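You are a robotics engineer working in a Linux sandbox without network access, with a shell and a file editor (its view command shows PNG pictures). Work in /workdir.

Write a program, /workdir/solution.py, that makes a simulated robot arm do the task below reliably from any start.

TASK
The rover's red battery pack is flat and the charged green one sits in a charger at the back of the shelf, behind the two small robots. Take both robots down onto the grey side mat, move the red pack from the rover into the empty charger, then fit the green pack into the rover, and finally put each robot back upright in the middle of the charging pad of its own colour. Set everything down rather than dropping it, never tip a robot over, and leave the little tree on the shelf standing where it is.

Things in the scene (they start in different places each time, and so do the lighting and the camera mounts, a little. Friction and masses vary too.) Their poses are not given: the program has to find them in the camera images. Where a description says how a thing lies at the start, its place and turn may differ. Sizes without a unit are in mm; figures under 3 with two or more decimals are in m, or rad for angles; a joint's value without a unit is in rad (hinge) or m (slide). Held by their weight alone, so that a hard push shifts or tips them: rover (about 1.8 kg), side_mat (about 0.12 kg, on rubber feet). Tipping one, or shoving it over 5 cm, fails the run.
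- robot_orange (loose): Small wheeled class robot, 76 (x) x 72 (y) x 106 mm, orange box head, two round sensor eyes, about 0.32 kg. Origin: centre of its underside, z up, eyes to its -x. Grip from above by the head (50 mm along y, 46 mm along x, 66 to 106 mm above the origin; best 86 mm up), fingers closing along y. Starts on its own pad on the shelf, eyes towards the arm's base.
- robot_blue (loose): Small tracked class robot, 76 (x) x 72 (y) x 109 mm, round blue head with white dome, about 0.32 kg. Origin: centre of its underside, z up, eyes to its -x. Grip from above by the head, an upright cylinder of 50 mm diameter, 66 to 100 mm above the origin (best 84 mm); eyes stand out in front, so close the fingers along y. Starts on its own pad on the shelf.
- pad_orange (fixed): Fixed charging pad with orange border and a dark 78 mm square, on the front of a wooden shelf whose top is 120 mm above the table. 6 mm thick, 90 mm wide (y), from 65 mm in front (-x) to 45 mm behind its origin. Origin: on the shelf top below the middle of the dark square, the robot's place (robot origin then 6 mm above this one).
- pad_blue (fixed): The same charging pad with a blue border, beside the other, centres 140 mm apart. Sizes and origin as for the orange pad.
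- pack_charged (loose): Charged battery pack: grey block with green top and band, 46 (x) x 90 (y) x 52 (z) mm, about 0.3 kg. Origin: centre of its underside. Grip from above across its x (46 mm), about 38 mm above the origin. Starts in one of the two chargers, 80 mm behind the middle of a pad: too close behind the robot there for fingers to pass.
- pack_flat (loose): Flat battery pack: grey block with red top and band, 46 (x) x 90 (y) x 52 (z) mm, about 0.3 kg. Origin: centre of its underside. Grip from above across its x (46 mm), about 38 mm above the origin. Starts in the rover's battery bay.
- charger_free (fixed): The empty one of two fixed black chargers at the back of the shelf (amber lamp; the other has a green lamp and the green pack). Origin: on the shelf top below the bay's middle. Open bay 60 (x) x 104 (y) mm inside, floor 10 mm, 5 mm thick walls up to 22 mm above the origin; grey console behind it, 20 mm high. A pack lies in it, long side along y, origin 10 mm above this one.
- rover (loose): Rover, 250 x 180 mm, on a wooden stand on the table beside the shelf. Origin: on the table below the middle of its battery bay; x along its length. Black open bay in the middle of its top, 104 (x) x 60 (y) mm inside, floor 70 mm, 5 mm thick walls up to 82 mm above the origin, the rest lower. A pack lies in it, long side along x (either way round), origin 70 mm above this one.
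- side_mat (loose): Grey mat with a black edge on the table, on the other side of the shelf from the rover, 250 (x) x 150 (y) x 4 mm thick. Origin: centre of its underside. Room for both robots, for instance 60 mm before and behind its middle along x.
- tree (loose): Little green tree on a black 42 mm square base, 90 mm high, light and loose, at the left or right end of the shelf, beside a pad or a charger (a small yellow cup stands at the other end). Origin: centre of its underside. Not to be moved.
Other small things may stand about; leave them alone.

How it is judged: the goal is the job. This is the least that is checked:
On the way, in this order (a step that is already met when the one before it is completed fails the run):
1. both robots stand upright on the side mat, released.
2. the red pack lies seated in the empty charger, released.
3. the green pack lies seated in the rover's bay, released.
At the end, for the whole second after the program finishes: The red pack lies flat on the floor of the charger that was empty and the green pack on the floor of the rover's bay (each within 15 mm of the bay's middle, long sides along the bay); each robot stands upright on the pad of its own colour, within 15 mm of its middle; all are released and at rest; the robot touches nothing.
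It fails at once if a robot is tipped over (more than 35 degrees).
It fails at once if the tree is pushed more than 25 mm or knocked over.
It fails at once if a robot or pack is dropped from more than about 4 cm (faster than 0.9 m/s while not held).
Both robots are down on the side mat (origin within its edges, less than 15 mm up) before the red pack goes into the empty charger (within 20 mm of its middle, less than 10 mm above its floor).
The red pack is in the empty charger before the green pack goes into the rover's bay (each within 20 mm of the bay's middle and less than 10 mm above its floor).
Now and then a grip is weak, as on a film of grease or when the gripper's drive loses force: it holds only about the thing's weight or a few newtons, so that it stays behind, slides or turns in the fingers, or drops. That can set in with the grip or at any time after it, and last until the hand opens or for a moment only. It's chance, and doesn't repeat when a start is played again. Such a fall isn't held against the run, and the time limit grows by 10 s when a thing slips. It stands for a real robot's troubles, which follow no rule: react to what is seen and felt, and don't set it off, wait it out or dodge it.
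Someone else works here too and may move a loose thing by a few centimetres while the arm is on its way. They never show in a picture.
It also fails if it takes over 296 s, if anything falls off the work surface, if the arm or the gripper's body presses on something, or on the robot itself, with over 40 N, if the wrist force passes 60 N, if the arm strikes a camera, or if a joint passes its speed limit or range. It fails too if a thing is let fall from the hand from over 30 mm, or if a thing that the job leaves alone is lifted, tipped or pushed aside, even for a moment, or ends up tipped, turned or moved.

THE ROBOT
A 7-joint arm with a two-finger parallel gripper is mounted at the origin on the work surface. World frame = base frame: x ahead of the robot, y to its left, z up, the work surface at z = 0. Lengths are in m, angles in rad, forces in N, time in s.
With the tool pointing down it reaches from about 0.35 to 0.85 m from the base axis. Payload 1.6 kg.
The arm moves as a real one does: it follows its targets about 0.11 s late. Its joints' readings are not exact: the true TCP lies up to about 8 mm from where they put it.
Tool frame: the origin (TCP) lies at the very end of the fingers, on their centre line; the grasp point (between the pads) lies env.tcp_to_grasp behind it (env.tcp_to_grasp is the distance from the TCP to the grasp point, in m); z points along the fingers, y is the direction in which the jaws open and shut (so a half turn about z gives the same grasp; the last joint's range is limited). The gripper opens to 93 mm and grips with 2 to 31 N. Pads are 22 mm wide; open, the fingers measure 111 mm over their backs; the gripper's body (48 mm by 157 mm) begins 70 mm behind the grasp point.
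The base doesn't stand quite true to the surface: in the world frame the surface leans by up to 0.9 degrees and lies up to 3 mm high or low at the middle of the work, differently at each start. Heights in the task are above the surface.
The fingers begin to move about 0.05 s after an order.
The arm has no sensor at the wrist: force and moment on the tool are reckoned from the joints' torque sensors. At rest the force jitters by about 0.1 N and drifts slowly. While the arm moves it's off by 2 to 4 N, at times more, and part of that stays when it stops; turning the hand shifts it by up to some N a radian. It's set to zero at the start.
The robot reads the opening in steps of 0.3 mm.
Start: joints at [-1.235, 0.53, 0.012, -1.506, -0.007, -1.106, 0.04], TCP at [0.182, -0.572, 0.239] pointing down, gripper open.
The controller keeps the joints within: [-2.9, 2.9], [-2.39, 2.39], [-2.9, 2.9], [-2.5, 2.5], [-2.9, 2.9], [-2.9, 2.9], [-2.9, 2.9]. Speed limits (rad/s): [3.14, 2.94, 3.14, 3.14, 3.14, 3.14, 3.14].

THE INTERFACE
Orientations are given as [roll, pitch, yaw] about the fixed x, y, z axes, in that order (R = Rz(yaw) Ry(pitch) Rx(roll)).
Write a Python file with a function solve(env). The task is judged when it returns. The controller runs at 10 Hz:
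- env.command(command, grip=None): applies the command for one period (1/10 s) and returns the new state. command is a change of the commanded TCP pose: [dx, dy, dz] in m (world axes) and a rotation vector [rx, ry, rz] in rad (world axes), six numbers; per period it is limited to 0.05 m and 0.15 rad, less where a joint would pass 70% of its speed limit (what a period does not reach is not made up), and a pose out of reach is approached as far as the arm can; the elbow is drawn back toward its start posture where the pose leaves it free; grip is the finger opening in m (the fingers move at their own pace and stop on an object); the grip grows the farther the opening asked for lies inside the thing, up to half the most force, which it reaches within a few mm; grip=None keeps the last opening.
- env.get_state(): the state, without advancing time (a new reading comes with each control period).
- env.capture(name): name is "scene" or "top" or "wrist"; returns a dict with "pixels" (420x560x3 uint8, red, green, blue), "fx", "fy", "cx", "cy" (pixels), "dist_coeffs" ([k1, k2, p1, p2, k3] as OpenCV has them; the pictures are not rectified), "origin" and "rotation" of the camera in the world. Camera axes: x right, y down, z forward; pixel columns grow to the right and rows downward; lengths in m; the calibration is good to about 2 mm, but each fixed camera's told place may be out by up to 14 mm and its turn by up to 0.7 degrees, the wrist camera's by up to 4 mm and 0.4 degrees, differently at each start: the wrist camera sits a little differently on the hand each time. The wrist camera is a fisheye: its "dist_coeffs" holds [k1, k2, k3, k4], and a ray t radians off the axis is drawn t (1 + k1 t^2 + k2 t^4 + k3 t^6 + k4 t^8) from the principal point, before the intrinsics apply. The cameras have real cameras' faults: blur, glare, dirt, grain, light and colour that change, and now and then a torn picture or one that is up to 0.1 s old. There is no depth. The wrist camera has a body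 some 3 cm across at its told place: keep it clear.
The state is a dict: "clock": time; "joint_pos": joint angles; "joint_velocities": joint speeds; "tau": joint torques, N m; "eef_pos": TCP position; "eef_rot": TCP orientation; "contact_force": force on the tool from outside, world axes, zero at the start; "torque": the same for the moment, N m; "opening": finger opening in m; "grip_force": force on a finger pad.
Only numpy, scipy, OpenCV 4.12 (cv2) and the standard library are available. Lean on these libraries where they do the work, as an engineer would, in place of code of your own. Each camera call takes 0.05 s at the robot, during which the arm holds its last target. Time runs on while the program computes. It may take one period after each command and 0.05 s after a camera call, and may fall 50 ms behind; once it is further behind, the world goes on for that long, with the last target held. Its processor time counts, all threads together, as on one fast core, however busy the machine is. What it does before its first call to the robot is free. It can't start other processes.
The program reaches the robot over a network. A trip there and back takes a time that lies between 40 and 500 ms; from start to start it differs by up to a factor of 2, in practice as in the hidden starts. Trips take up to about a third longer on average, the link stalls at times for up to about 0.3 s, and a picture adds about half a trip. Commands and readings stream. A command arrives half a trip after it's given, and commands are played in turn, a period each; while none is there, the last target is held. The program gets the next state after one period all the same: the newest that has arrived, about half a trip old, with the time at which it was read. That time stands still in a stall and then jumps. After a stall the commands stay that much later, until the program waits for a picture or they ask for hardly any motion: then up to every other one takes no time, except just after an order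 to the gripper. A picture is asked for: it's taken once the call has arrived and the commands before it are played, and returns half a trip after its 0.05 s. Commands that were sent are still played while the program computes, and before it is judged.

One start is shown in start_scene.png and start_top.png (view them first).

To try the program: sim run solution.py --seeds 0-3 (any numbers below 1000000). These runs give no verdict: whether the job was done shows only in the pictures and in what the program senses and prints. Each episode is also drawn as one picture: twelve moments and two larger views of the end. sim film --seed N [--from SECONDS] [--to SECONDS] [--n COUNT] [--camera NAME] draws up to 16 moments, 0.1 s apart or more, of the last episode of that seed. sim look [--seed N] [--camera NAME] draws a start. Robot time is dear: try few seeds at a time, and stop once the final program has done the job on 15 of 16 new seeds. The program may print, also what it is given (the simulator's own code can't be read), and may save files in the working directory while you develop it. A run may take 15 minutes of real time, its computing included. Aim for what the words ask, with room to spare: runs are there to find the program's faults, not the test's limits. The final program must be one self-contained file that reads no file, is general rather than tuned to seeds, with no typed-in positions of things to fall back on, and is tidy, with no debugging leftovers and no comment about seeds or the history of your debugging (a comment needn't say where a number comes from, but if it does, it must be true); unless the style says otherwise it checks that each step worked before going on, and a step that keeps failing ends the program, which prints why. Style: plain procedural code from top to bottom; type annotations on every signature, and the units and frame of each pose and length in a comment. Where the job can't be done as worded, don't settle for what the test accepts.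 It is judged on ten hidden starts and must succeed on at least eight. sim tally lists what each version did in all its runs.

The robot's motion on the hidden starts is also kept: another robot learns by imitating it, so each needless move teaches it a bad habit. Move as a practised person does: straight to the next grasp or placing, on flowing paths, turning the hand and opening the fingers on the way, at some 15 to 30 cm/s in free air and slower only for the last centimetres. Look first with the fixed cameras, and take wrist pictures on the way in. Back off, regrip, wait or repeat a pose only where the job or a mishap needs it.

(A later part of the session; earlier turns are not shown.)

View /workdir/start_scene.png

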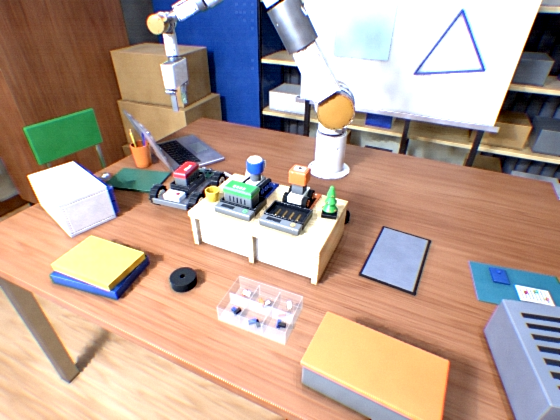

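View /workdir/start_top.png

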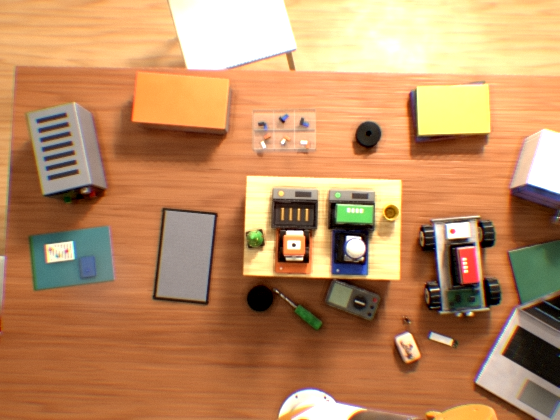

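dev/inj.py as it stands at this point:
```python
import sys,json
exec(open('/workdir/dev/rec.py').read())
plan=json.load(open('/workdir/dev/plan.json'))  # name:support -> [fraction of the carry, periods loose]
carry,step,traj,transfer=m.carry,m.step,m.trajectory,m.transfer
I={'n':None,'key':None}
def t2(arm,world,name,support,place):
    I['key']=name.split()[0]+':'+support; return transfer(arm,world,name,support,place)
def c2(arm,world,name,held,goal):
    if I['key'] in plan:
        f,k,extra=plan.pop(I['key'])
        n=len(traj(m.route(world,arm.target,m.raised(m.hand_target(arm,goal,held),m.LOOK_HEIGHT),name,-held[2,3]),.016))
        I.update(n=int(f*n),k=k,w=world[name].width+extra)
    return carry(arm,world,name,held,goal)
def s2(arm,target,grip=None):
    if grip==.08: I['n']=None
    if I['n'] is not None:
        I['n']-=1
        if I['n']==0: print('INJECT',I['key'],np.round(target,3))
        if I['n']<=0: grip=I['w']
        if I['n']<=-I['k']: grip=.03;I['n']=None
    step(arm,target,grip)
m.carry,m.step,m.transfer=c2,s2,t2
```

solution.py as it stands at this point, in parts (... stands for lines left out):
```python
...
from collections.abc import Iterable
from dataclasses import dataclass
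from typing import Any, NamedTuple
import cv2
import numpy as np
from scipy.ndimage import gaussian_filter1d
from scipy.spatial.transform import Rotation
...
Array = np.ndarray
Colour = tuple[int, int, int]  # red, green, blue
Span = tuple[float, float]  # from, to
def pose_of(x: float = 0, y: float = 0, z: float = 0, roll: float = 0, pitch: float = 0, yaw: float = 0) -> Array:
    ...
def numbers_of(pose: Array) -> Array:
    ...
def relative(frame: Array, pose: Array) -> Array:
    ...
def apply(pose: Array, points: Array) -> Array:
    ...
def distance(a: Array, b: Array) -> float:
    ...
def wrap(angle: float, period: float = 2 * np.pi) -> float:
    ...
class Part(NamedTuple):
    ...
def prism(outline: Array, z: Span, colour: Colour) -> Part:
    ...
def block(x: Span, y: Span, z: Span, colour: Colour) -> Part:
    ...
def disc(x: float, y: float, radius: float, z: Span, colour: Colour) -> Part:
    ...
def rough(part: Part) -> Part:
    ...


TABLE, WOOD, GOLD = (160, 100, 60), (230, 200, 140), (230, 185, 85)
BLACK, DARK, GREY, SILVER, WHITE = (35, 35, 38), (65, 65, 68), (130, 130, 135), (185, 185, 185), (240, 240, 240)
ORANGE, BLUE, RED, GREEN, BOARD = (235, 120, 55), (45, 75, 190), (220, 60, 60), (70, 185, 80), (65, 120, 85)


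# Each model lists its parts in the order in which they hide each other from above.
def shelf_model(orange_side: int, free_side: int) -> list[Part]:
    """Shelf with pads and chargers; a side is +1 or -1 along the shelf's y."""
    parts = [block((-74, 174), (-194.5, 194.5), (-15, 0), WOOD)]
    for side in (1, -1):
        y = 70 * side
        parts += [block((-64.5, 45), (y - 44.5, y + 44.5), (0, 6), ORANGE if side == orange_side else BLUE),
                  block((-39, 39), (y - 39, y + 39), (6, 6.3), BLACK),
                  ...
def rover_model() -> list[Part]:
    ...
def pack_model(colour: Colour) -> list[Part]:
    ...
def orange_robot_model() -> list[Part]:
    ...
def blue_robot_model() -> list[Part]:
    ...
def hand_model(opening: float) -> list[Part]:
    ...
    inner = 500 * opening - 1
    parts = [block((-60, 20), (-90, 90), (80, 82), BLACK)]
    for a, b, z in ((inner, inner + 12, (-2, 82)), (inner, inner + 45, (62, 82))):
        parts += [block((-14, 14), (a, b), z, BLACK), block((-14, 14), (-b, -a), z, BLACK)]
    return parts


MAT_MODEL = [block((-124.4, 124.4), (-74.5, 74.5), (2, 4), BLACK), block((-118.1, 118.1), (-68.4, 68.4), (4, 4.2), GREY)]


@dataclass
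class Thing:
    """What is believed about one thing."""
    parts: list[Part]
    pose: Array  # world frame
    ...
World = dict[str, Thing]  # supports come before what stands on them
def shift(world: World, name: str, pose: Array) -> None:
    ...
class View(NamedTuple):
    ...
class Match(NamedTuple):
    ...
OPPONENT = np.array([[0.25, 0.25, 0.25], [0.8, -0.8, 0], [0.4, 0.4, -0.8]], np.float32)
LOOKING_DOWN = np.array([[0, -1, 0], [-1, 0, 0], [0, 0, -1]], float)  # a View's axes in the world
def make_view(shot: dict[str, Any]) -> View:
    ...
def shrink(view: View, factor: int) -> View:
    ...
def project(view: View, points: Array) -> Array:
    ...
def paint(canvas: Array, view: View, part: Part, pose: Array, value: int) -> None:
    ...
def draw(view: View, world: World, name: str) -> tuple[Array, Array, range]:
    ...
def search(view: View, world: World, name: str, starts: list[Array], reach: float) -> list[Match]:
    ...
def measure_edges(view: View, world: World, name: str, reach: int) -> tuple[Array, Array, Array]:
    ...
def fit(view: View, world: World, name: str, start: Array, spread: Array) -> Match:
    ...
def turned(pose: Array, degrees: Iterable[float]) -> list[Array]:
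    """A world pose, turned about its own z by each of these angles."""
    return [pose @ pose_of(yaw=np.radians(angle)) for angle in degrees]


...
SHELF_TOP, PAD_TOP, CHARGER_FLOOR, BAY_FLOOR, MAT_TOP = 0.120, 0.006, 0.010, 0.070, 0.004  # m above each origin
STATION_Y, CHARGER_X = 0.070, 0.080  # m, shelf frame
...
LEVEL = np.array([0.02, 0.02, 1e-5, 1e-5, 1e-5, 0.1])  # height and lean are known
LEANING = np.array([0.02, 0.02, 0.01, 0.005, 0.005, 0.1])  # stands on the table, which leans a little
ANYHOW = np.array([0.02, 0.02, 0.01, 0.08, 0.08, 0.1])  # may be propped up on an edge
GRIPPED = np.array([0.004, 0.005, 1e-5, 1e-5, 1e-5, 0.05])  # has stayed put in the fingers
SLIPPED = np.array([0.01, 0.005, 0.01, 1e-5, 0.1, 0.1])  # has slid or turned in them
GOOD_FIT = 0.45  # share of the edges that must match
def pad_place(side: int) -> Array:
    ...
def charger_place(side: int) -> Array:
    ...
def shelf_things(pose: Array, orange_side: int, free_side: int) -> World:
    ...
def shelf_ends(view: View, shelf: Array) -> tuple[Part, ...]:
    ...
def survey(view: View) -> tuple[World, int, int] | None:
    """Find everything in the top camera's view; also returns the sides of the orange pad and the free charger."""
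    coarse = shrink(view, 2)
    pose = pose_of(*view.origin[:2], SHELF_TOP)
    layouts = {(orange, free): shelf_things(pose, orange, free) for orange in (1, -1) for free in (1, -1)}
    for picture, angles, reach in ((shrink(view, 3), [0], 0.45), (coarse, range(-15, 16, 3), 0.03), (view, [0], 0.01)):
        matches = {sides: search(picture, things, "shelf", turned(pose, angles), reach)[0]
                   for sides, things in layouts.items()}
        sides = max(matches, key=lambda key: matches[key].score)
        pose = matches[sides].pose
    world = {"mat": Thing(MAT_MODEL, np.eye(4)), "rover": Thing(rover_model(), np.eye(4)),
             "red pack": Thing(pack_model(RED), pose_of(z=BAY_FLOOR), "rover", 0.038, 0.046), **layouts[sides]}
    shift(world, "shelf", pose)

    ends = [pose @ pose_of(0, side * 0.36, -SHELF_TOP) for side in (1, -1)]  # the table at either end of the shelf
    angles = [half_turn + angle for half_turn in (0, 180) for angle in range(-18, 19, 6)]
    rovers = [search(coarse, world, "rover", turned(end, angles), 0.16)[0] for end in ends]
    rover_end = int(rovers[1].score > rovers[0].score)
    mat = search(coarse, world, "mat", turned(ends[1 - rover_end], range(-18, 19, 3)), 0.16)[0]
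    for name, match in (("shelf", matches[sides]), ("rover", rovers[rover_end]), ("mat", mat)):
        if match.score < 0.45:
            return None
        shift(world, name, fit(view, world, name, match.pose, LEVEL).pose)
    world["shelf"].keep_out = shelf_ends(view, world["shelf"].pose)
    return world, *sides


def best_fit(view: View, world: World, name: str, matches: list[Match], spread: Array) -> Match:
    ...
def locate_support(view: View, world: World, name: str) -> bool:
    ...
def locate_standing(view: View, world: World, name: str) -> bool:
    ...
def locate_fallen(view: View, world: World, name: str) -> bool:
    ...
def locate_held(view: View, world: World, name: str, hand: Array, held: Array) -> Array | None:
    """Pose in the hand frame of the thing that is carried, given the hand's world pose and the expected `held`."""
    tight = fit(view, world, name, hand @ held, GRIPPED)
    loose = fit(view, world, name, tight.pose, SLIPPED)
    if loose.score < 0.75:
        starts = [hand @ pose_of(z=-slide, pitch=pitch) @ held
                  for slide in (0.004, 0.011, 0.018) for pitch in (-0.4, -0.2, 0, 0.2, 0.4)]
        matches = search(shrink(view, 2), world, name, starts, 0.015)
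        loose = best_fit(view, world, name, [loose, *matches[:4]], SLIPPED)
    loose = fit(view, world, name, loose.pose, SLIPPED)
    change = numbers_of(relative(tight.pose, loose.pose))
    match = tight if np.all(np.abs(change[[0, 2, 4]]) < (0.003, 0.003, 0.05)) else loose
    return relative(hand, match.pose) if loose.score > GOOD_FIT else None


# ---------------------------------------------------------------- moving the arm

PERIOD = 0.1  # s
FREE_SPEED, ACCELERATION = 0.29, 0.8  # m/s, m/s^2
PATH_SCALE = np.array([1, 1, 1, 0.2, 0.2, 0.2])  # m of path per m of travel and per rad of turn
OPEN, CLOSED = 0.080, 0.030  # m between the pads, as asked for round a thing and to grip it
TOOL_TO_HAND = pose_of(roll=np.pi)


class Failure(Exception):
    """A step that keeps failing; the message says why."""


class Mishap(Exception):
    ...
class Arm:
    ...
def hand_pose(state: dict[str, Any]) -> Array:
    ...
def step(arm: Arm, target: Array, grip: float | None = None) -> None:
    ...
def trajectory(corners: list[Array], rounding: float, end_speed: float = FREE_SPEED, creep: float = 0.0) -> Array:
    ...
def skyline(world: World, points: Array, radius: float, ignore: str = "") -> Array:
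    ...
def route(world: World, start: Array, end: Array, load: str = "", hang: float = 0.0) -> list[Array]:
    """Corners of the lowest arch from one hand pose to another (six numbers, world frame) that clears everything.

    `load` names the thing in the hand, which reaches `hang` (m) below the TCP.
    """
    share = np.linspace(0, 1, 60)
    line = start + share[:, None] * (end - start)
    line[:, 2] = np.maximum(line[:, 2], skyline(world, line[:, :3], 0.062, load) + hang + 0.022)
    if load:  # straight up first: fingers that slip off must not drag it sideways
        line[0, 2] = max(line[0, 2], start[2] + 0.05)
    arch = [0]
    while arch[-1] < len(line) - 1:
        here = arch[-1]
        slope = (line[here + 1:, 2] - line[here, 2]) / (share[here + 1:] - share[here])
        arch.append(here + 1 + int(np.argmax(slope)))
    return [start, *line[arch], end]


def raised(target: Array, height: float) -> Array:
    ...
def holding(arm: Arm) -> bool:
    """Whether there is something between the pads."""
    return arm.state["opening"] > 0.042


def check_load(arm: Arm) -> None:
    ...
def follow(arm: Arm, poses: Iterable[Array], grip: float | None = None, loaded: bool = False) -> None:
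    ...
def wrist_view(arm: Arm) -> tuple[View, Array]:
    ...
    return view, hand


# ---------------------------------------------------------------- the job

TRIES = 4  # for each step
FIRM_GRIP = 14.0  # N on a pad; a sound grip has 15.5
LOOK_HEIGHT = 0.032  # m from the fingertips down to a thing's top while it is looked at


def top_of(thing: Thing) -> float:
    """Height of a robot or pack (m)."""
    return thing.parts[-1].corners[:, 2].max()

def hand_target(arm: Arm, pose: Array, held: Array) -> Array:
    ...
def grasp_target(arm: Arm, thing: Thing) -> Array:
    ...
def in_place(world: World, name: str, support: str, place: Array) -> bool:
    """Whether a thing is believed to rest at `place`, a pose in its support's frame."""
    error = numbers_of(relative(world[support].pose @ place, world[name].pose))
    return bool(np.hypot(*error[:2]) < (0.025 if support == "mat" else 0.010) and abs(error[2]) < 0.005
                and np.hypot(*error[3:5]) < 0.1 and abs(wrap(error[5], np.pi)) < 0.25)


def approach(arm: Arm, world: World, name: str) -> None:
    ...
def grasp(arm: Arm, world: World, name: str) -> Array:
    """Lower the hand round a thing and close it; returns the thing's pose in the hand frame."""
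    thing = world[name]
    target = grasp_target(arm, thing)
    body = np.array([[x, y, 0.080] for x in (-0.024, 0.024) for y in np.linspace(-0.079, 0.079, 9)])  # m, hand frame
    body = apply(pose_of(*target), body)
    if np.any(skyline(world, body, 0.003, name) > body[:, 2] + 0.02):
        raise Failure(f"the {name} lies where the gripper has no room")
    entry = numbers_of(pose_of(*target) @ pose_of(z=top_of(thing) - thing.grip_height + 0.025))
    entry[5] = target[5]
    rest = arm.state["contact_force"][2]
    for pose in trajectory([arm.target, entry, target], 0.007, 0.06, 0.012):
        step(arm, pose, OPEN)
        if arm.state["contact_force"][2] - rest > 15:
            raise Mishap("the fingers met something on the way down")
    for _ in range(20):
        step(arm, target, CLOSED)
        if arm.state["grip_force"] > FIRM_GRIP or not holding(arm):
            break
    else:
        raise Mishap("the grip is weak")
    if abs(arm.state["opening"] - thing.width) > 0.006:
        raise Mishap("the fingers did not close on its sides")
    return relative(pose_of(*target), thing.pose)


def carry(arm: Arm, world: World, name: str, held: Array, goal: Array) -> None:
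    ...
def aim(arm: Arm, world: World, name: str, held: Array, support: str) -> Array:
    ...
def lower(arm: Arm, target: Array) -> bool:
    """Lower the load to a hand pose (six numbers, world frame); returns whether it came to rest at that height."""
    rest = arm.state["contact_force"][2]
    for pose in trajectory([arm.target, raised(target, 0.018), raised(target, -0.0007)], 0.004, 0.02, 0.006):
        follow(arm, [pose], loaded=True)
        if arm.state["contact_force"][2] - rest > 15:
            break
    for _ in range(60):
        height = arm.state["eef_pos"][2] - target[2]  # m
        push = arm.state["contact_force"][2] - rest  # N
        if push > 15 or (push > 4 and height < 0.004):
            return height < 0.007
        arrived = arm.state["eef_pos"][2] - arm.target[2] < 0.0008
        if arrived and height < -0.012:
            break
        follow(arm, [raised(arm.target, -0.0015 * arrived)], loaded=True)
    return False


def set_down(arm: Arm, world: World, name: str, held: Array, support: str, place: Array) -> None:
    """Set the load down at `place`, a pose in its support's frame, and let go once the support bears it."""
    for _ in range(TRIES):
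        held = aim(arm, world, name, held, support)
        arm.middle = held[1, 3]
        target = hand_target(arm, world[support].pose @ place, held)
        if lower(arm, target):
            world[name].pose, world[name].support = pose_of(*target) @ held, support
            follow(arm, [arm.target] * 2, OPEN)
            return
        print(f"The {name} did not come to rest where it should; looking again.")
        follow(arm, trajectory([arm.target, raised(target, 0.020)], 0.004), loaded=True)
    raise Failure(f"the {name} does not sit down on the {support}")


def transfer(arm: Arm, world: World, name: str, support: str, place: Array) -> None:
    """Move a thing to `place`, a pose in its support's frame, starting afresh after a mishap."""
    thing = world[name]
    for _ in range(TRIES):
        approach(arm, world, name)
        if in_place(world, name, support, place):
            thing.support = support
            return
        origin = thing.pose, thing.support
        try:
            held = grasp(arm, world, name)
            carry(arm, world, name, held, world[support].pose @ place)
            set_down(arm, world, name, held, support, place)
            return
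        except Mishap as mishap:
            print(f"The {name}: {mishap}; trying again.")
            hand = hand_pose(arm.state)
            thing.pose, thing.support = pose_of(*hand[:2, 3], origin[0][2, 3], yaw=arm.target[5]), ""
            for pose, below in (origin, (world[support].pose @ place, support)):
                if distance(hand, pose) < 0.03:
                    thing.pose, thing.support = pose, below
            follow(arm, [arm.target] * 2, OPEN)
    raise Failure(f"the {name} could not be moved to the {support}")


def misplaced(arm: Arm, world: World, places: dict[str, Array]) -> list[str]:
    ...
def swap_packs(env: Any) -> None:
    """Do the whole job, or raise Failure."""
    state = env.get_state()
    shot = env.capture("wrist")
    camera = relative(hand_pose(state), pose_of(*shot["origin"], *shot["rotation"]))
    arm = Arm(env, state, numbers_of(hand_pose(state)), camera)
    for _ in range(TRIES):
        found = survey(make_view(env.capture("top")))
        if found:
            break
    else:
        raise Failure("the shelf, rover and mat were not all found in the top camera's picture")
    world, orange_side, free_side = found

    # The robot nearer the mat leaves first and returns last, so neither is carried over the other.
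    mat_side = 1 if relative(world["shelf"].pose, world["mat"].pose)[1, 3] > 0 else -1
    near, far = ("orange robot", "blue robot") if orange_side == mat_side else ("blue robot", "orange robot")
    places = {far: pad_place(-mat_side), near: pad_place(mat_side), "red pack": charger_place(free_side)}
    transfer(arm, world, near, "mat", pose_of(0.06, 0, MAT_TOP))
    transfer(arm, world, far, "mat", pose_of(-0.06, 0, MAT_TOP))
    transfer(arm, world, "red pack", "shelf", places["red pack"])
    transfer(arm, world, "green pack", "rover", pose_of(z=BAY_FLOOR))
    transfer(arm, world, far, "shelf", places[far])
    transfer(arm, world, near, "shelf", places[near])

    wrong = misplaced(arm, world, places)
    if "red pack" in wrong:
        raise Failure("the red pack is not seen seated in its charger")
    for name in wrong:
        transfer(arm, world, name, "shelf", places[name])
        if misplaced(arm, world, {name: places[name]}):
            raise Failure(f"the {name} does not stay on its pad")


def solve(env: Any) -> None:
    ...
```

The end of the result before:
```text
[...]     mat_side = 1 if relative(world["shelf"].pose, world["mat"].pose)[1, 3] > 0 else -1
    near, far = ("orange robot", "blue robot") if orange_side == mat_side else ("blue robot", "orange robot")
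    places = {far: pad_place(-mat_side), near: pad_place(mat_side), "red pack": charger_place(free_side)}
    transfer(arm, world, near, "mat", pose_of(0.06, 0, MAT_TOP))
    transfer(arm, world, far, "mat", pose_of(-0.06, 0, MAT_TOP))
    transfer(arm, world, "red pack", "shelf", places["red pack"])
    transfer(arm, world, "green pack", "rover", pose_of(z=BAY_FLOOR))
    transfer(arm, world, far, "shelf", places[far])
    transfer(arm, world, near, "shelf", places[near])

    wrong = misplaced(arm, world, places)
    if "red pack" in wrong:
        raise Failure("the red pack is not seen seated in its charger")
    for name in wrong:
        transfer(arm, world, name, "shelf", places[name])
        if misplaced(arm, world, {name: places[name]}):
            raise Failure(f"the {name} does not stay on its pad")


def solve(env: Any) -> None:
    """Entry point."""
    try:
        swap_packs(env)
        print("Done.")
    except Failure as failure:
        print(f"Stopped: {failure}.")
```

```bash
cd /workdir/dev; python3 - <<'E'
exec(open('ed.py').read())
r('for slide in (0.004, 0.011, 0.018) for pitch in (-0.4, -0.2, 0, 0.2, 0.4)]','for slide in (-0.005, 0.004, 0.011, 0.018) for pitch in (-0.4, -0.2, 0, 0.2, 0.4)]  # m, rad')
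r('''< (0.003, 0.003, 0.05)) else loose''','''< (0.003, 0.003, 0.05)) else loose  # x, z (m), pitch (rad)''')
r('''TOOL_TO_HAND =''','''SWEEP, CLEARANCE = 0.062, 0.022  # m: radius kept free round the TCP, and gap left above whatever is in it
TOOL_TO_HAND =''')
r('0.062, load) + hang + 0.022)','SWEEP, load) + hang + CLEARANCE)')
r('start[2] + 0.05)\n','start[2] + 0.05)  # m\n')
r('''    arch = [0]
''','''    arch = [0]  # the upper convex hull of the heights that are needed
''')
r('return arm.state["opening"] > 0.042','return arm.state["opening"] > 0.042  # m; the narrowest thing has 0.046')
r('''    return bool(np.hypot(*error[:2]) < (0.025 if support == "mat" else 0.010) and abs(error[2]) < 0.005
                and np.hypot(*error[3:5]) < 0.1 and abs(wrap(error[5], np.pi)) < 0.25)''','''    return bool(np.hypot(*error[:2]) < (0.025 if support == "mat" else 0.010) and abs(error[2]) < 0.005  # m
                and np.hypot(*error[3:5]) < 0.1 and abs(wrap(error[5], np.pi)) < 0.25)  # rad''')
r('''    entry = numbers_of(pose_of(*target) @ pose_of(z=top_of(thing) - thing.grip_height + 0.025))
    entry[5] = target[5]
    rest = arm.state["contact_force"][2]
''','''    depth = top_of(thing) - thing.grip_height + arm.env.tcp_to_grasp  # m that the fingertips go below its top
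    entry = np.r_[apply(pose_of(*target), np.array([0, 0, depth + 0.014])), target[3:]]  # lined up from here on
    rest = arm.state["contact_force"][2]  # N
''')
r('''    rest = arm.state["contact_force"][2]
    for pose in trajectory([arm.target, raised(target, 0.018), raised(target, -0.0007)], 0.004, 0.02, 0.006):
        follow(arm, [pose], loaded=True)
        if arm.state["contact_force"][2] - rest > 15:
            break
    for _ in range(60):
''','''    rest = arm.state["contact_force"][2]  # N
    for pose in trajectory([arm.target, raised(target, ENTRY_HEIGHT), raised(target, -0.0007)], 0.004, 0.02, 0.006):
        follow(arm, [pose], loaded=True)
        if arm.state["contact_force"][2] - rest > BUMP:
            break
    for _ in range(60):  # readings come late and the arm is stiff: go deeper only once it has caught up untouched
''')
r('if push > 15 or (push > 4 and height < 0.004):\n            return height < 0.007','if push > BUMP or (push > TOUCH and height < 0.004):\n            return height < 0.007  # a bay\'s rim would hold it 0.012 m high')
r('- rest > 15:','- rest > BUMP:')
r('arm.target[2] < 0.0008\n','arm.target[2] < 0.0008  # m\n')
r('raised(target, 0.020)], 0.004)','raised(target, ENTRY_HEIGHT)], 0.004)')
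r('LOOK_HEIGHT = 0.032','TOUCH, BUMP = 4.0, 15.0  # N of upward force: the load is borne; the hand has run into something\nENTRY_HEIGHT = 0.018  # m above its place, from where a load goes straight down\nLOOK_HEIGHT = 0.032')
r('''            raise Failure(f"the {name} lies''' if 0 else '''    if np.any(skyline(world, body, 0.003, name) > body[:, 2] + 0.02):''','''    if np.any(skyline(world, body, 0.003, name) > body[:, 2] + 0.02):  # m; the skyline overstates low things''')
r('thing.width) > 0.006:','thing.width) > 0.006:  # m')
r('if distance(hand, pose) < 0.03:','if distance(hand, pose) < 0.03:  # m; it stayed behind, or fell where it was going')
r('''    transfer(arm, world, near, "mat", pose_of(0.06, 0, MAT_TOP))''','''    transfer(arm, world, near, "mat", pose_of(0.06, 0, MAT_TOP))  # m, mat frame''')
r('''pose_of(z=BAY_FLOOR))
    transfer''','''pose_of(z=BAY_FLOOR))  # rover frame
    transfer''')
r('''    ends = [pose @ pose_of(0, side * 0.36, -SHELF_TOP) for side in (1, -1)]  # the table at either end of the shelf''','''    # Rover and mat are searched for on the table beyond either end of the shelf (m, shelf frame).
    ends = [pose @ pose_of(0, side * 0.36, -SHELF_TOP) for side in (1, -1)]''')
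r('''    for picture, angles, reach in''','''    # From the whole table down to the last centimetre: view, turns (degrees), reach (m).
    for picture, angles, reach in''')
r('''MAT_MODEL = [block((-124.4, 124.4), (-74.5, 74.5), (2, 4), BLACK), block(''','''MAT_MODEL = [block((-124.4, 124.4), (-74.5, 74.5), (2, 4), BLACK),
             block(''')
r('''# Each model lists its parts in the order in which they hide each other from above.
''','''# Each model lists its parts from the bottom up. Sizes are the task's, or as they appear in wrist pictures.
''')
r('''turned about its own z by each of these angles."""''','''turned about its own z by each of these angles (degrees)."""''')
r('''        self''' if 0 else '''    places = {far''','''    # Places in the shelf frame.
    places = {far''')
done()
t=open('inj.py').read()
t=t.replace("m.raised(m.hand_target(arm,goal,held),m.LOOK_HEIGHT)","m.raised(m.hand_target(arm,goal,held),.022)")
t=t.replace("I.update(n=int(f*n),k=k,w=world[name].width+extra)","I.update(n=int(f*n),k=k,w=world[name].width+extra) if f else I.update(fake=2)")
t=t.replace("    step(arm,target,grip)\n","    step(arm,target,grip)\n    if I.get('fake'):\n        I['fake']-=1\n        if not I['fake']: arm.state=dict(arm.state,grip_force=9.)\n")
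open('inj.py','w').write(t)
E
cd ..; awk 'length>120{print FILENAME": "FNR}' solution.py; echo '{"orange:mat":[0,2,0.003],"red:shelf":[0,2,0.003],"green:rover":[1.13,5,0.001],"blue:shelf":[1.13,5,0.001]}' > dev/plan.json; sim run dev/inj.py --seeds 23
```

```text
seed 23: ran (75.13 s, 3.03 s of it while the program computed)
  peaks (forces smoothed over 0.04 s; joint_speed as a share of its limit): {'wrist_N': 27.3, 'joint_speed': 0.2}; upsets: ['side_mat was moved 27 mm at 13.1 s']
  printed:
      4.9 supp shelf [0.86, 0.86]  553.7 -32.0 124.5 -1.0 0.1 -4.5
      4.9 stan orange robot [0.83, 0.86]  -3.3 72.4 6.0 0.0 0.0 0.9
    The orange robot: the grip went weak; trying again.
      8.7 supp shelf [0.87, 0.88]  553.6 -32.2 124.7 -1.0 0.1 -4.6
      8.7 stan orange robot [0.78, 0.79]  -2.9 72.0 6.0 -0.0 0.0 1.1
     13.6 held orange robot [0.78, 0.84, 0.84]  0.0 -0.0 -74.5 0.0 0.0 0.1
     13.6 supp mat [0.98, 0.97, 0.98]  528.9 347.1 1.3 -0.0 0.0 3.5
     18.7 supp shelf [0.93, 0.93]  554.6 -31.2 124.2 -0.8 0.3 -4.6
     18.7 stan blue robot [0.88, 0.89]  1.5 -67.8 6.0 -0.0 0.0 1.5
     23.8 held blue robot [0.75, 0.82, 0.81]  0.4 0.1 -72.5 0.0 -0.0 0.6
     23.8 supp mat [0.96, 0.97, 0.97]  529.1 346.0 1.4 -0.1 0.1 3.6
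     29.6 supp rover [0.67, 0.67, 0.67]  520.0 -400.7 6.7 -0.7 0.2 2.2
     29.6 stan red pack [0.93, 0.91]  1.4 2.0 70.0 -0.0 0.0 -1.3
    The red pack: the grip went weak; trying again.
     33.5 supp rover [0.68, 0.66, 0.67]  520.0 -400.7 6.5 -0.8 0.3 2.2
     33.5 stan red pack [0.95, 0.93]  0.8 1.4 70.0 0.0 0.0 -1.6
     38.7 held red pack [0.91, 0.87, 0.87]  0.8 0.0 -26.5 0.0 0.0 0.3
     38.7 supp shelf [0.85, 0.85]  554.5 -31.5 124.2 -0.6 0.2 -4.8
     42.4 supp shelf [0.87, 0.87]  555.8 -31.2 124.2 -0.8 0.0 -4.5
     42.4 stan green pack [0.87, 0.87]  82.8 -70.1 10.0 -0.0 -0.0 -91.3
    INJECT green:rover [ 0.52  -0.399  0.123 -0.013  0.005  0.039]
     47.2 held green pack [0.42, 0.88, 0.89]  0.0 0.4 -38.5 0.0 -0.2 179.8
     47.2 supp rover [0.77, 0.77, 0.77]  520.2 -400.9 6.5 -0.9 0.4 2.3
    The green pack did not come to rest where it should; looking again.
     49.6 held green pack [0.65, 0.95, 0.95]  0.1 0.0 -42.1 0.0 -1.3 179.2
     49.6 supp rover [0.8, 0.81, 0.8]  520.1 -400.8 6.5 -0.8 0.4 2.2
     55.1 supp mat [0.96, 0.96, 0.96]  528.8 345.8 1.5 -0.4 0.2 3.5
     55.1 stan blue robot [0.9, 0.9]  -59.7 0.9 4.0 -0.0 0.0 -2.2
     60.1 held blue robot [0.73, 0.74, 0.74, 0.78, 0.74, 0.74, 0.76, 0.74]  0.0 0.2 -72.5 0.0 -0.0 0.9
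     60.1 supp shelf [0.92, 0.92]  554.8 -31.1 124.4 -0.8 0.2 -4.6
    INJECT blue:shelf [ 0.55  -0.1    0.227 -0.014  0.001 -0.083]
     64.8 supp mat [0.99, 0.99, 0.99]  528.7 347.2 1.8 -0.4 0.2 3.5
     64.8 stan orange robot [0.8, 0.84]  60.6 0.6 4.0 -0.0 0.0 -0.8
     69.7 held orange robot [0.74, 0.81, 0.81]  -0.0 0.0 -74.5 -0.0 0.0 0.1
     69.7 supp shelf [0.77, 0.77]  553.9 -32.1 124.9 -1.1 0.3 -4.5
     72.8 supp shelf [0.85, 0.85]  553.6 -32.2 124.9 -1.0 0.3 -4.5
     72.8 stan blue robot [0.73, 0.81]  3.6 -72.0 6.0 -0.0 -0.0 0.1
     72.8 stan orange robot [0.87, 0.87]  0.7 69.2 6.0 0.0 0.0 0.4
     72.8 stan red pack [0.99, 0.99]  80.0 68.6 10.0 -0.0 0.0 89.4
    Done.
    /workdir/data/run_222935494.pkl
seed 23 drawn, picture: /workdir/pics/film_17_23.png
1 run
```

```bash
cd /workdir; md5sum solution.py; sim run solution.py --seeds 100-103 && sim run solution.py --seeds 104-107
```

```text
583ff15d2101be65f05df7cc70f29fee  solution.py
seed 100: ran (69.39 s, 2.66 s of it while the program computed)
  peaks (forces smoothed over 0.04 s; joint_speed as a share of its limit): {'wrist_N': 12.66, 'joint_speed': 0.22}
  printed:
    Done.
seed 101: ran (78.4 s, 2.74 s of it while the program computed)
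  peaks (forces smoothed over 0.04 s; joint_speed as a share of its limit): {'wrist_N': 33.39, 'joint_speed': 0.27}
  printed:
    The blue robot: it slipped out of the fingers; trying again.
    Done.
seed 102: ran (72.26 s, 3.17 s of it while the program computed)
  peaks (forces smoothed over 0.04 s; joint_speed as a share of its limit): {'wrist_N': 17.15, 'joint_speed': 0.24}; upsets: ['side_mat was moved 26 mm at 10.3 s']
  printed:
    Done.
seed 103: ran (73.09 s, 3.02 s of it while the program computed)
  peaks (forces smoothed over 0.04 s; joint_speed as a share of its limit): {'wrist_N': 15.72, 'joint_speed': 0.23}; upsets: ['side_mat was moved 18 mm at 10.3 s']
  printed:
    Done.
seed 100 drawn, picture: /workdir/pics/film_21_100.png
seed 101 drawn, picture: /workdir/pics/film_21_101.png
seed 102 drawn, picture: /workdir/pics/film_21_102.png
seed 103 drawn, picture: /workdir/pics/film_21_103.png
4 run
seed 104: ran (65.94 s, 2.52 s of it while the program computed)
  peaks (forces smoothed over 0.04 s; joint_speed as a share of its limit): {'wrist_N': 11.45, 'joint_speed': 0.19}
  printed:
    Done.
seed 105: ran (69.93 s, 2.89 s of it while the program computed)
  peaks (forces smoothed over 0.04 s; joint_speed as a share of its limit): {'wrist_N': 30.08, 'joint_speed': 0.18}; upsets: ['side_mat was moved 29 mm at 10.8 s']
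  printed:
    Done.
seed 106: ran (65.69 s, 2.82 s of it while the program computed)
  peaks (forces smoothed over 0.04 s; joint_speed as a share of its limit): {'wrist_N': 10.39, 'joint_speed': 0.22}
  printed:
    Done.
seed 107: ran (66.12 s, 3.04 s of it while the program computed)
  peaks (forces smoothed over 0.04 s; joint_speed as a share of its limit): {'wrist_N': 11.85, 'joint_speed': 0.22}
  printed:
    Done.
seed 104 drawn, picture: /workdir/pics/film_25_104.png
seed 105 drawn, picture: /workdir/pics/film_25_105.png
seed 106 drawn, picture: /workdir/pics/film_25_106.png
seed 107 drawn, picture: /workdir/pics/film_25_107.png
4 run
```

View /workdir/pics/film_21_101.png

```bash
cd /workdir; sim run solution.py --seeds 108-111 && sim run solution.py --seeds 112-115; sim tally
```

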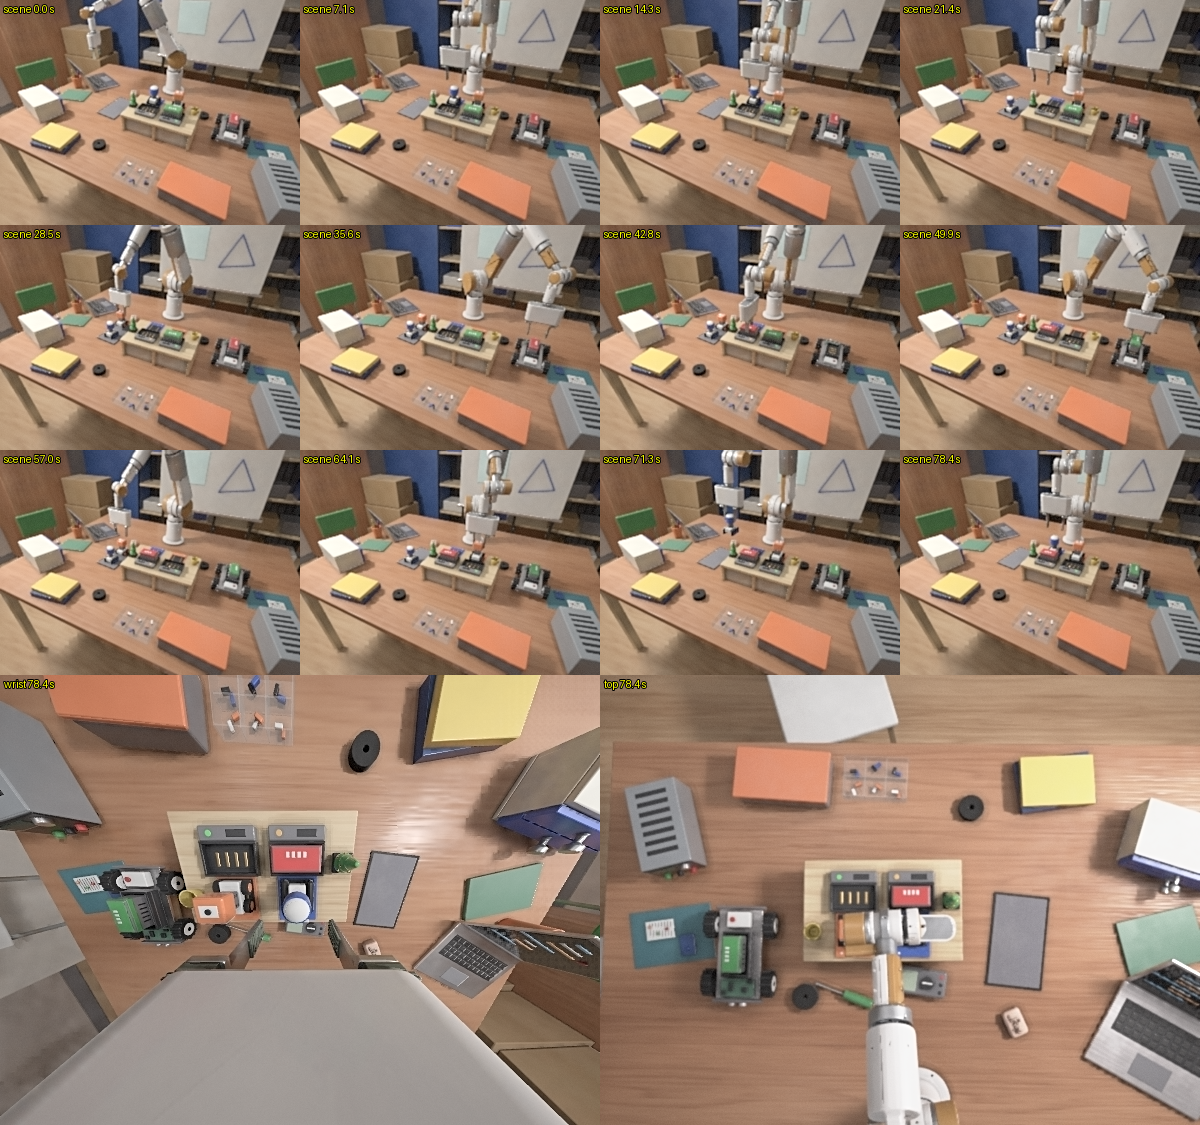

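```text
seed 108: ran (80.16 s, 3.25 s of it while the program computed)
  peaks (forces smoothed over 0.04 s; joint_speed as a share of its limit): {'wrist_N': 15.02, 'joint_speed': 0.21}; upsets: ['side_mat was moved 27 mm at 10.3 s']
  printed:
    The blue robot: it slipped out of the fingers; trying again.
    Done.
seed 109: ran (64.55 s, 2.87 s of it while the program computed)
  peaks (forces smoothed over 0.04 s; joint_speed as a share of its limit): {'wrist_N': 14.03, 'joint_speed': 0.25}
  printed:
    Done.
seed 110: ran (70.02 s, 2.68 s of it while the program computed)
  peaks (forces smoothed over 0.04 s; joint_speed as a share of its limit): {'wrist_N': 13.83, 'joint_speed': 0.23}
  printed:
    Done.
seed 111: ran (63.82 s, 2.5 s of it while the program computed)
  peaks (forces smoothed over 0.04 s; joint_speed as a share of its limit): {'wrist_N': 9.39, 'joint_speed': 0.2}
  printed:
    Done.
seed 108 drawn, picture: /workdir/pics/film_29_108.png
seed 109 drawn, picture: /workdir/pics/film_29_109.png
seed 110 drawn, picture: /workdir/pics/film_29_110.png
seed 111 drawn, picture: /workdir/pics/film_29_111.png
4 run
seed 112: ran (78.66 s, 3.08 s of it while the program computed)
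  peaks (forces smoothed over 0.04 s; joint_speed as a share of its limit): {'wrist_N': 10.38, 'joint_speed': 0.23}
  printed:
    The red pack: the grip went weak; trying again.
    Done.
seed 113: ran (63.86 s, 2.96 s of it while the program computed)
  peaks (forces smoothed over 0.04 s; joint_speed as a share of its limit): {'wrist_N': 14.94, 'joint_speed': 0.24}
  printed:
    Done.
seed 114: ran (72.54 s, 3.1 s of it while the program computed)
  peaks (forces smoothed over 0.04 s; joint_speed as a share of its limit): {'wrist_N': 16.33, 'joint_speed': 0.25}
  printed:
    Done.
seed 115: ran (64.63 s, 2.62 s of it while the program computed)
  peaks (forces smoothed over 0.04 s; joint_speed as a share of its limit): {'wrist_N': 10.39, 'joint_speed': 0.2}
  printed:
    Done.
seed 112 drawn, picture: /workdir/pics/film_33_112.png
seed 113 drawn, picture: /workdir/pics/film_33_113.png
seed 114 drawn, picture: /workdir/pics/film_33_114.png
seed 115 drawn, picture: /workdir/pics/film_33_115.png
4 run
version 1, dev/probe0.py: 1 runs, on seeds 0; peak wrist force 0 N, highest fall 0 mm, largest shift of a thing to be left alone 0 mm
version 2, dev/probe1.py: 1 runs, on seeds 0; peak wrist force 2 N, highest fall 0 mm, largest shift of a thing to be left alone 0 mm
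version 3, dev/rec.py: 1 runs, on seeds 0; peak wrist force 31 N, highest fall 0 mm, largest shift of a thing to be left alone 0 mm
version 4, dev/rec.py: 9 runs, on seeds 2,9,11-17; peak wrist force 34 N, highest fall 0 mm, largest shift of a thing to be left alone 0 mm
version 5, dev/inj.py: 2 runs, on seeds 20-21; peak wrist force 62 N, highest fall 138 mm, largest shift of a thing to be left alone 0 mm
version 6, dev/inj.py: 2 runs, on seeds 21-22; peak wrist force 61 N, highest fall 69 mm, largest shift of a thing to be left alone 13 mm
version 7, dev/inj.py: 1 runs, on seeds 23; peak wrist force 27 N, highest fall 14 mm, largest shift of a thing to be left alone 0 mm
version 8, solution.py as it stands: 16 runs, on seeds 100-115; peak wrist force 33 N, highest fall 0 mm, largest shift of a thing to be left alone 0 mm
```

```bash
cd /workdir; python3 -c "
import cv2,glob,numpy as np
ims=[]
for s in range(100,116):
    im=cv2.imread(glob.glob('pics/film_*_%d.png'%s)[0]);a=np.hstack([im[785:965,130:420],im[835:1015,670:1110]]).copy();cv2.putText(a,str(s),(2,14),0,.5,(0,255,255),2);ims.append(a)
cv2.imwrite('pics/a.png',np.vstack([np.hstack(ims[2*i:2*i+2]) for i in range(8)]))"; sim run dev/rec.py --seeds 101,105 > data/o2.txt; grep -E "seed|peaks|The|pkl|held" data/o2.txt; cd dev; for f in $(grep -o '/workdir/data/run.*pkl' ../data/o2.txt); do python3 -c "
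import pickle,numpy as np
L=[e[3] for e in pickle.load(open('$f','rb')) if e[0]=='cmd'];print([(round(s['clock'],1),np.round(s['contact_force']).tolist()) for s in L if s['contact_force'][2]>15][::3])"; done
```

View /workdir/pics/a.png

```text
seed 101: ran (73.07 s, 2.9 s of it while the program computed)
  peaks (forces smoothed over 0.04 s; joint_speed as a share of its limit): {'wrist_N': 15.63, 'joint_speed': 0.27}
     11.0 held blue robot [0.67, 0.72, 0.74, 0.72, 0.74, 0.72, 0.73, 0.74]  0.9 0.4 -72.5 0.0 -0.0 0.1
     22.1 held orange robot [0.76, 0.75, 0.75, 0.76, 0.75, 0.76, 0.76, 0.78]  0.4 0.2 -74.5 -0.0 0.0 0.4
     34.4 held red pack [0.98, 0.98, 0.98]  0.3 0.0 -26.5 0.0 -0.0 0.1
     43.7 held green pack [0.95, 0.97, 0.97]  -0.2 0.1 -26.5 0.0 0.0 0.1
     55.9 held orange robot [0.79, 0.81, 0.81]  0.2 0.1 -74.5 0.0 0.0 0.3
     66.5 held blue robot [0.73, 0.84, 0.84]  0.3 0.3 -72.5 0.0 -0.0 0.3
    /workdir/data/run_223481522.pkl
seed 105: ran (74.39 s, 2.78 s of it while the program computed)
  peaks (forces smoothed over 0.04 s; joint_speed as a share of its limit): {'wrist_N': 13.89, 'joint_speed': 0.18}; upsets: ['side_mat was moved 29 mm at 10.7 s']
     11.0 held blue robot [0.56, 0.58, 0.58, 0.58, 0.58, 0.61, 0.57, 0.58]  0.5 -2.9 -72.5 0.0 -0.0 2.9
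     21.8 held orange robot [0.69, 0.79, 0.78]  0.1 -3.1 -74.5 0.0 0.0 0.0
     33.1 held red pack [0.83, 0.86, 0.85]  0.5 -2.9 -26.5 0.0 0.0 0.1
     42.3 held green pack [0.55, 0.93, 0.93]  0.5 -3.0 -32.0 0.0 -0.5 -179.7
    The orange robot: it slipped out of the fingers; trying again.
     58.4 held orange robot [0.78, 0.86, 0.86]  -0.1 -3.0 -74.5 -0.0 0.0 -0.4
     68.5 held blue robot [0.64, 0.83, 0.83]  -0.4 -3.1 -72.5 0.0 0.0 0.9
    /workdir/data/run_223500102.pkl
seed 101 drawn, picture: /workdir/pics/film_35_101.png
seed 105 drawn, picture: /workdir/pics/film_35_105.png
[(47.2, [-8.0, -4.0, 15.0])]
[]
```

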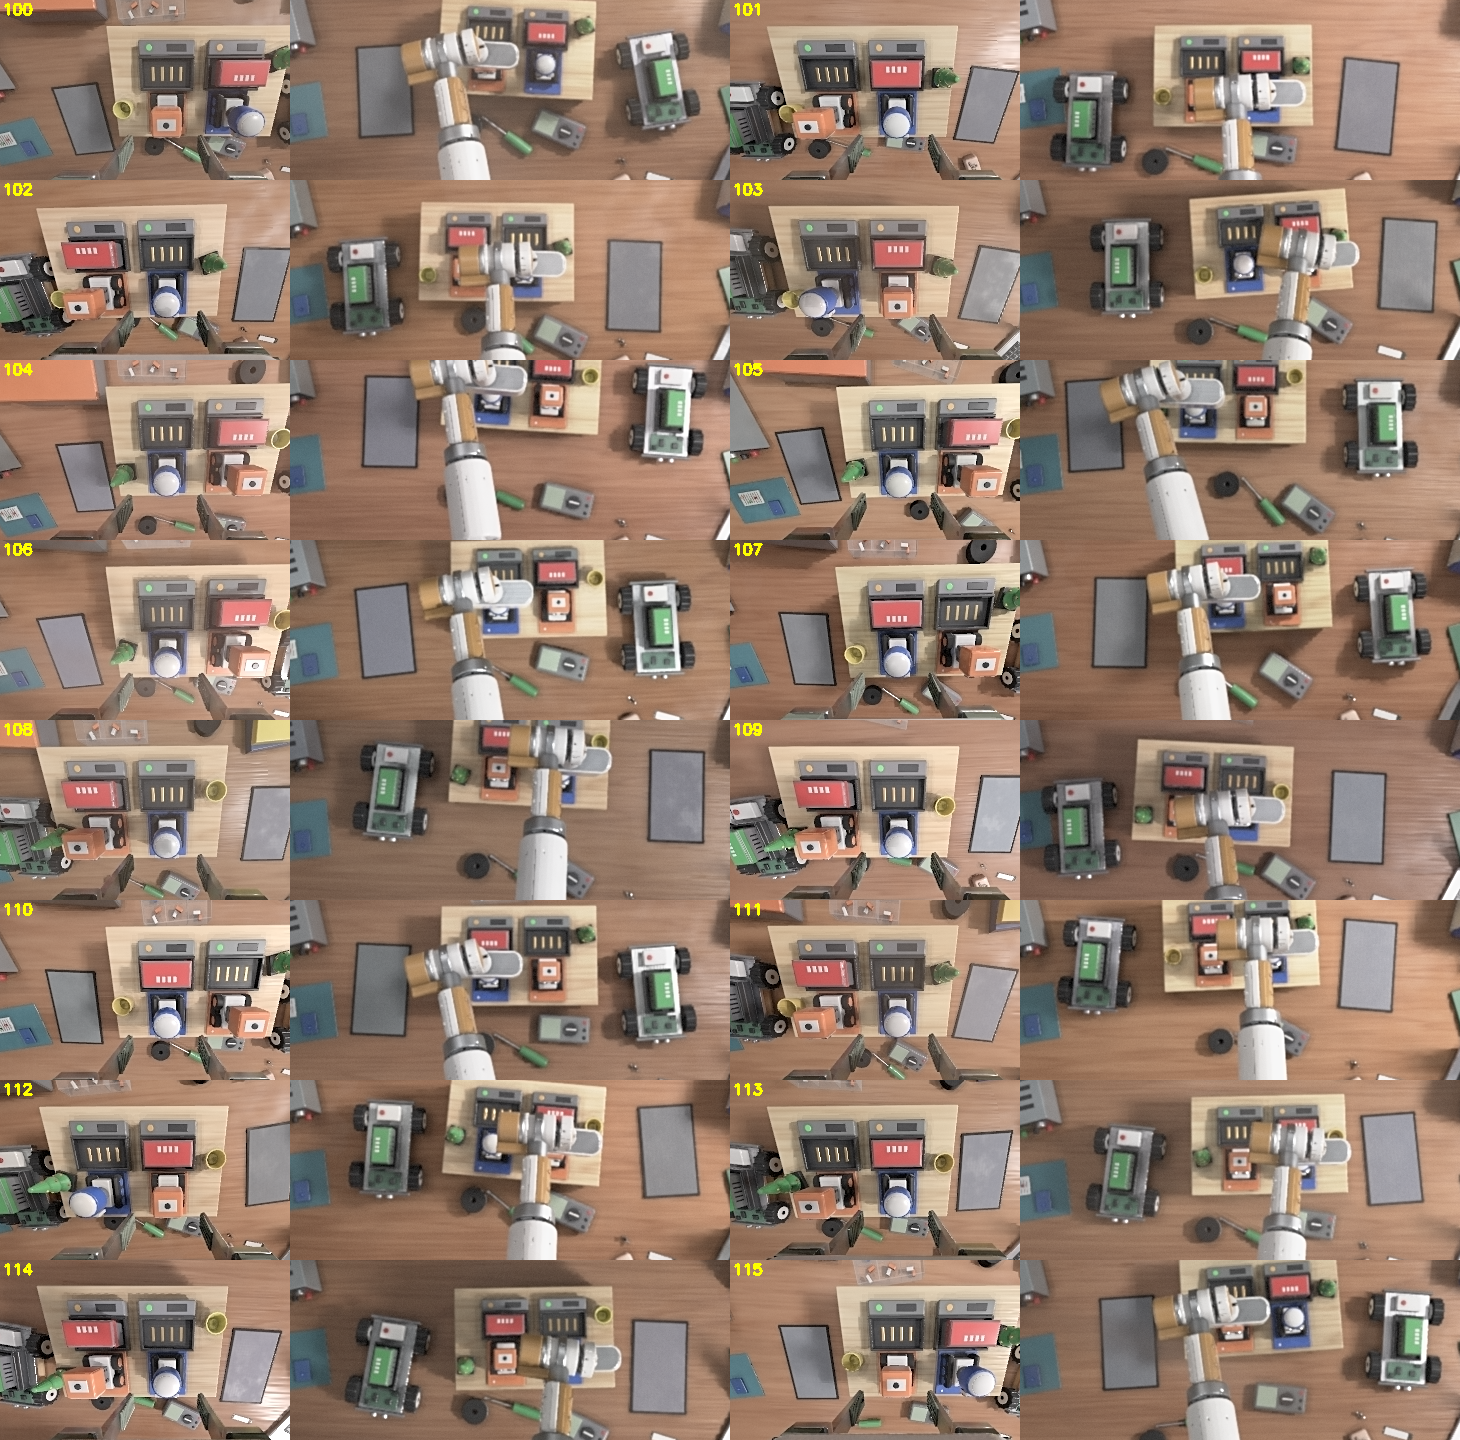

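```bash
cd /workdir; md5sum solution.py; wc -l solution.py; grep -nE "seed|debug|open\(|pickle|print\(" solution.py; python3 - <<'E'
import ast
t=ast.parse(open('solution.py').read())
print([f.name for f in ast.walk(t) if isinstance(f,ast.FunctionDef) and (f.returns is None or any(a.annotation is None for a in f.args.args))])
E
```

```text
583ff15d2101be65f05df7cc70f29fee  solution.py
882 solution.py
761:            print(f"The {name} is felt but not recognised in the hand; going by how it was gripped.")
800:        print(f"The {name} did not come to rest where it should; looking again.")
820:            print(f"The {name}: {mishap}; trying again.")
880:        print("Done.")
882:        print(f"Stopped: {failure}.")
[]
```

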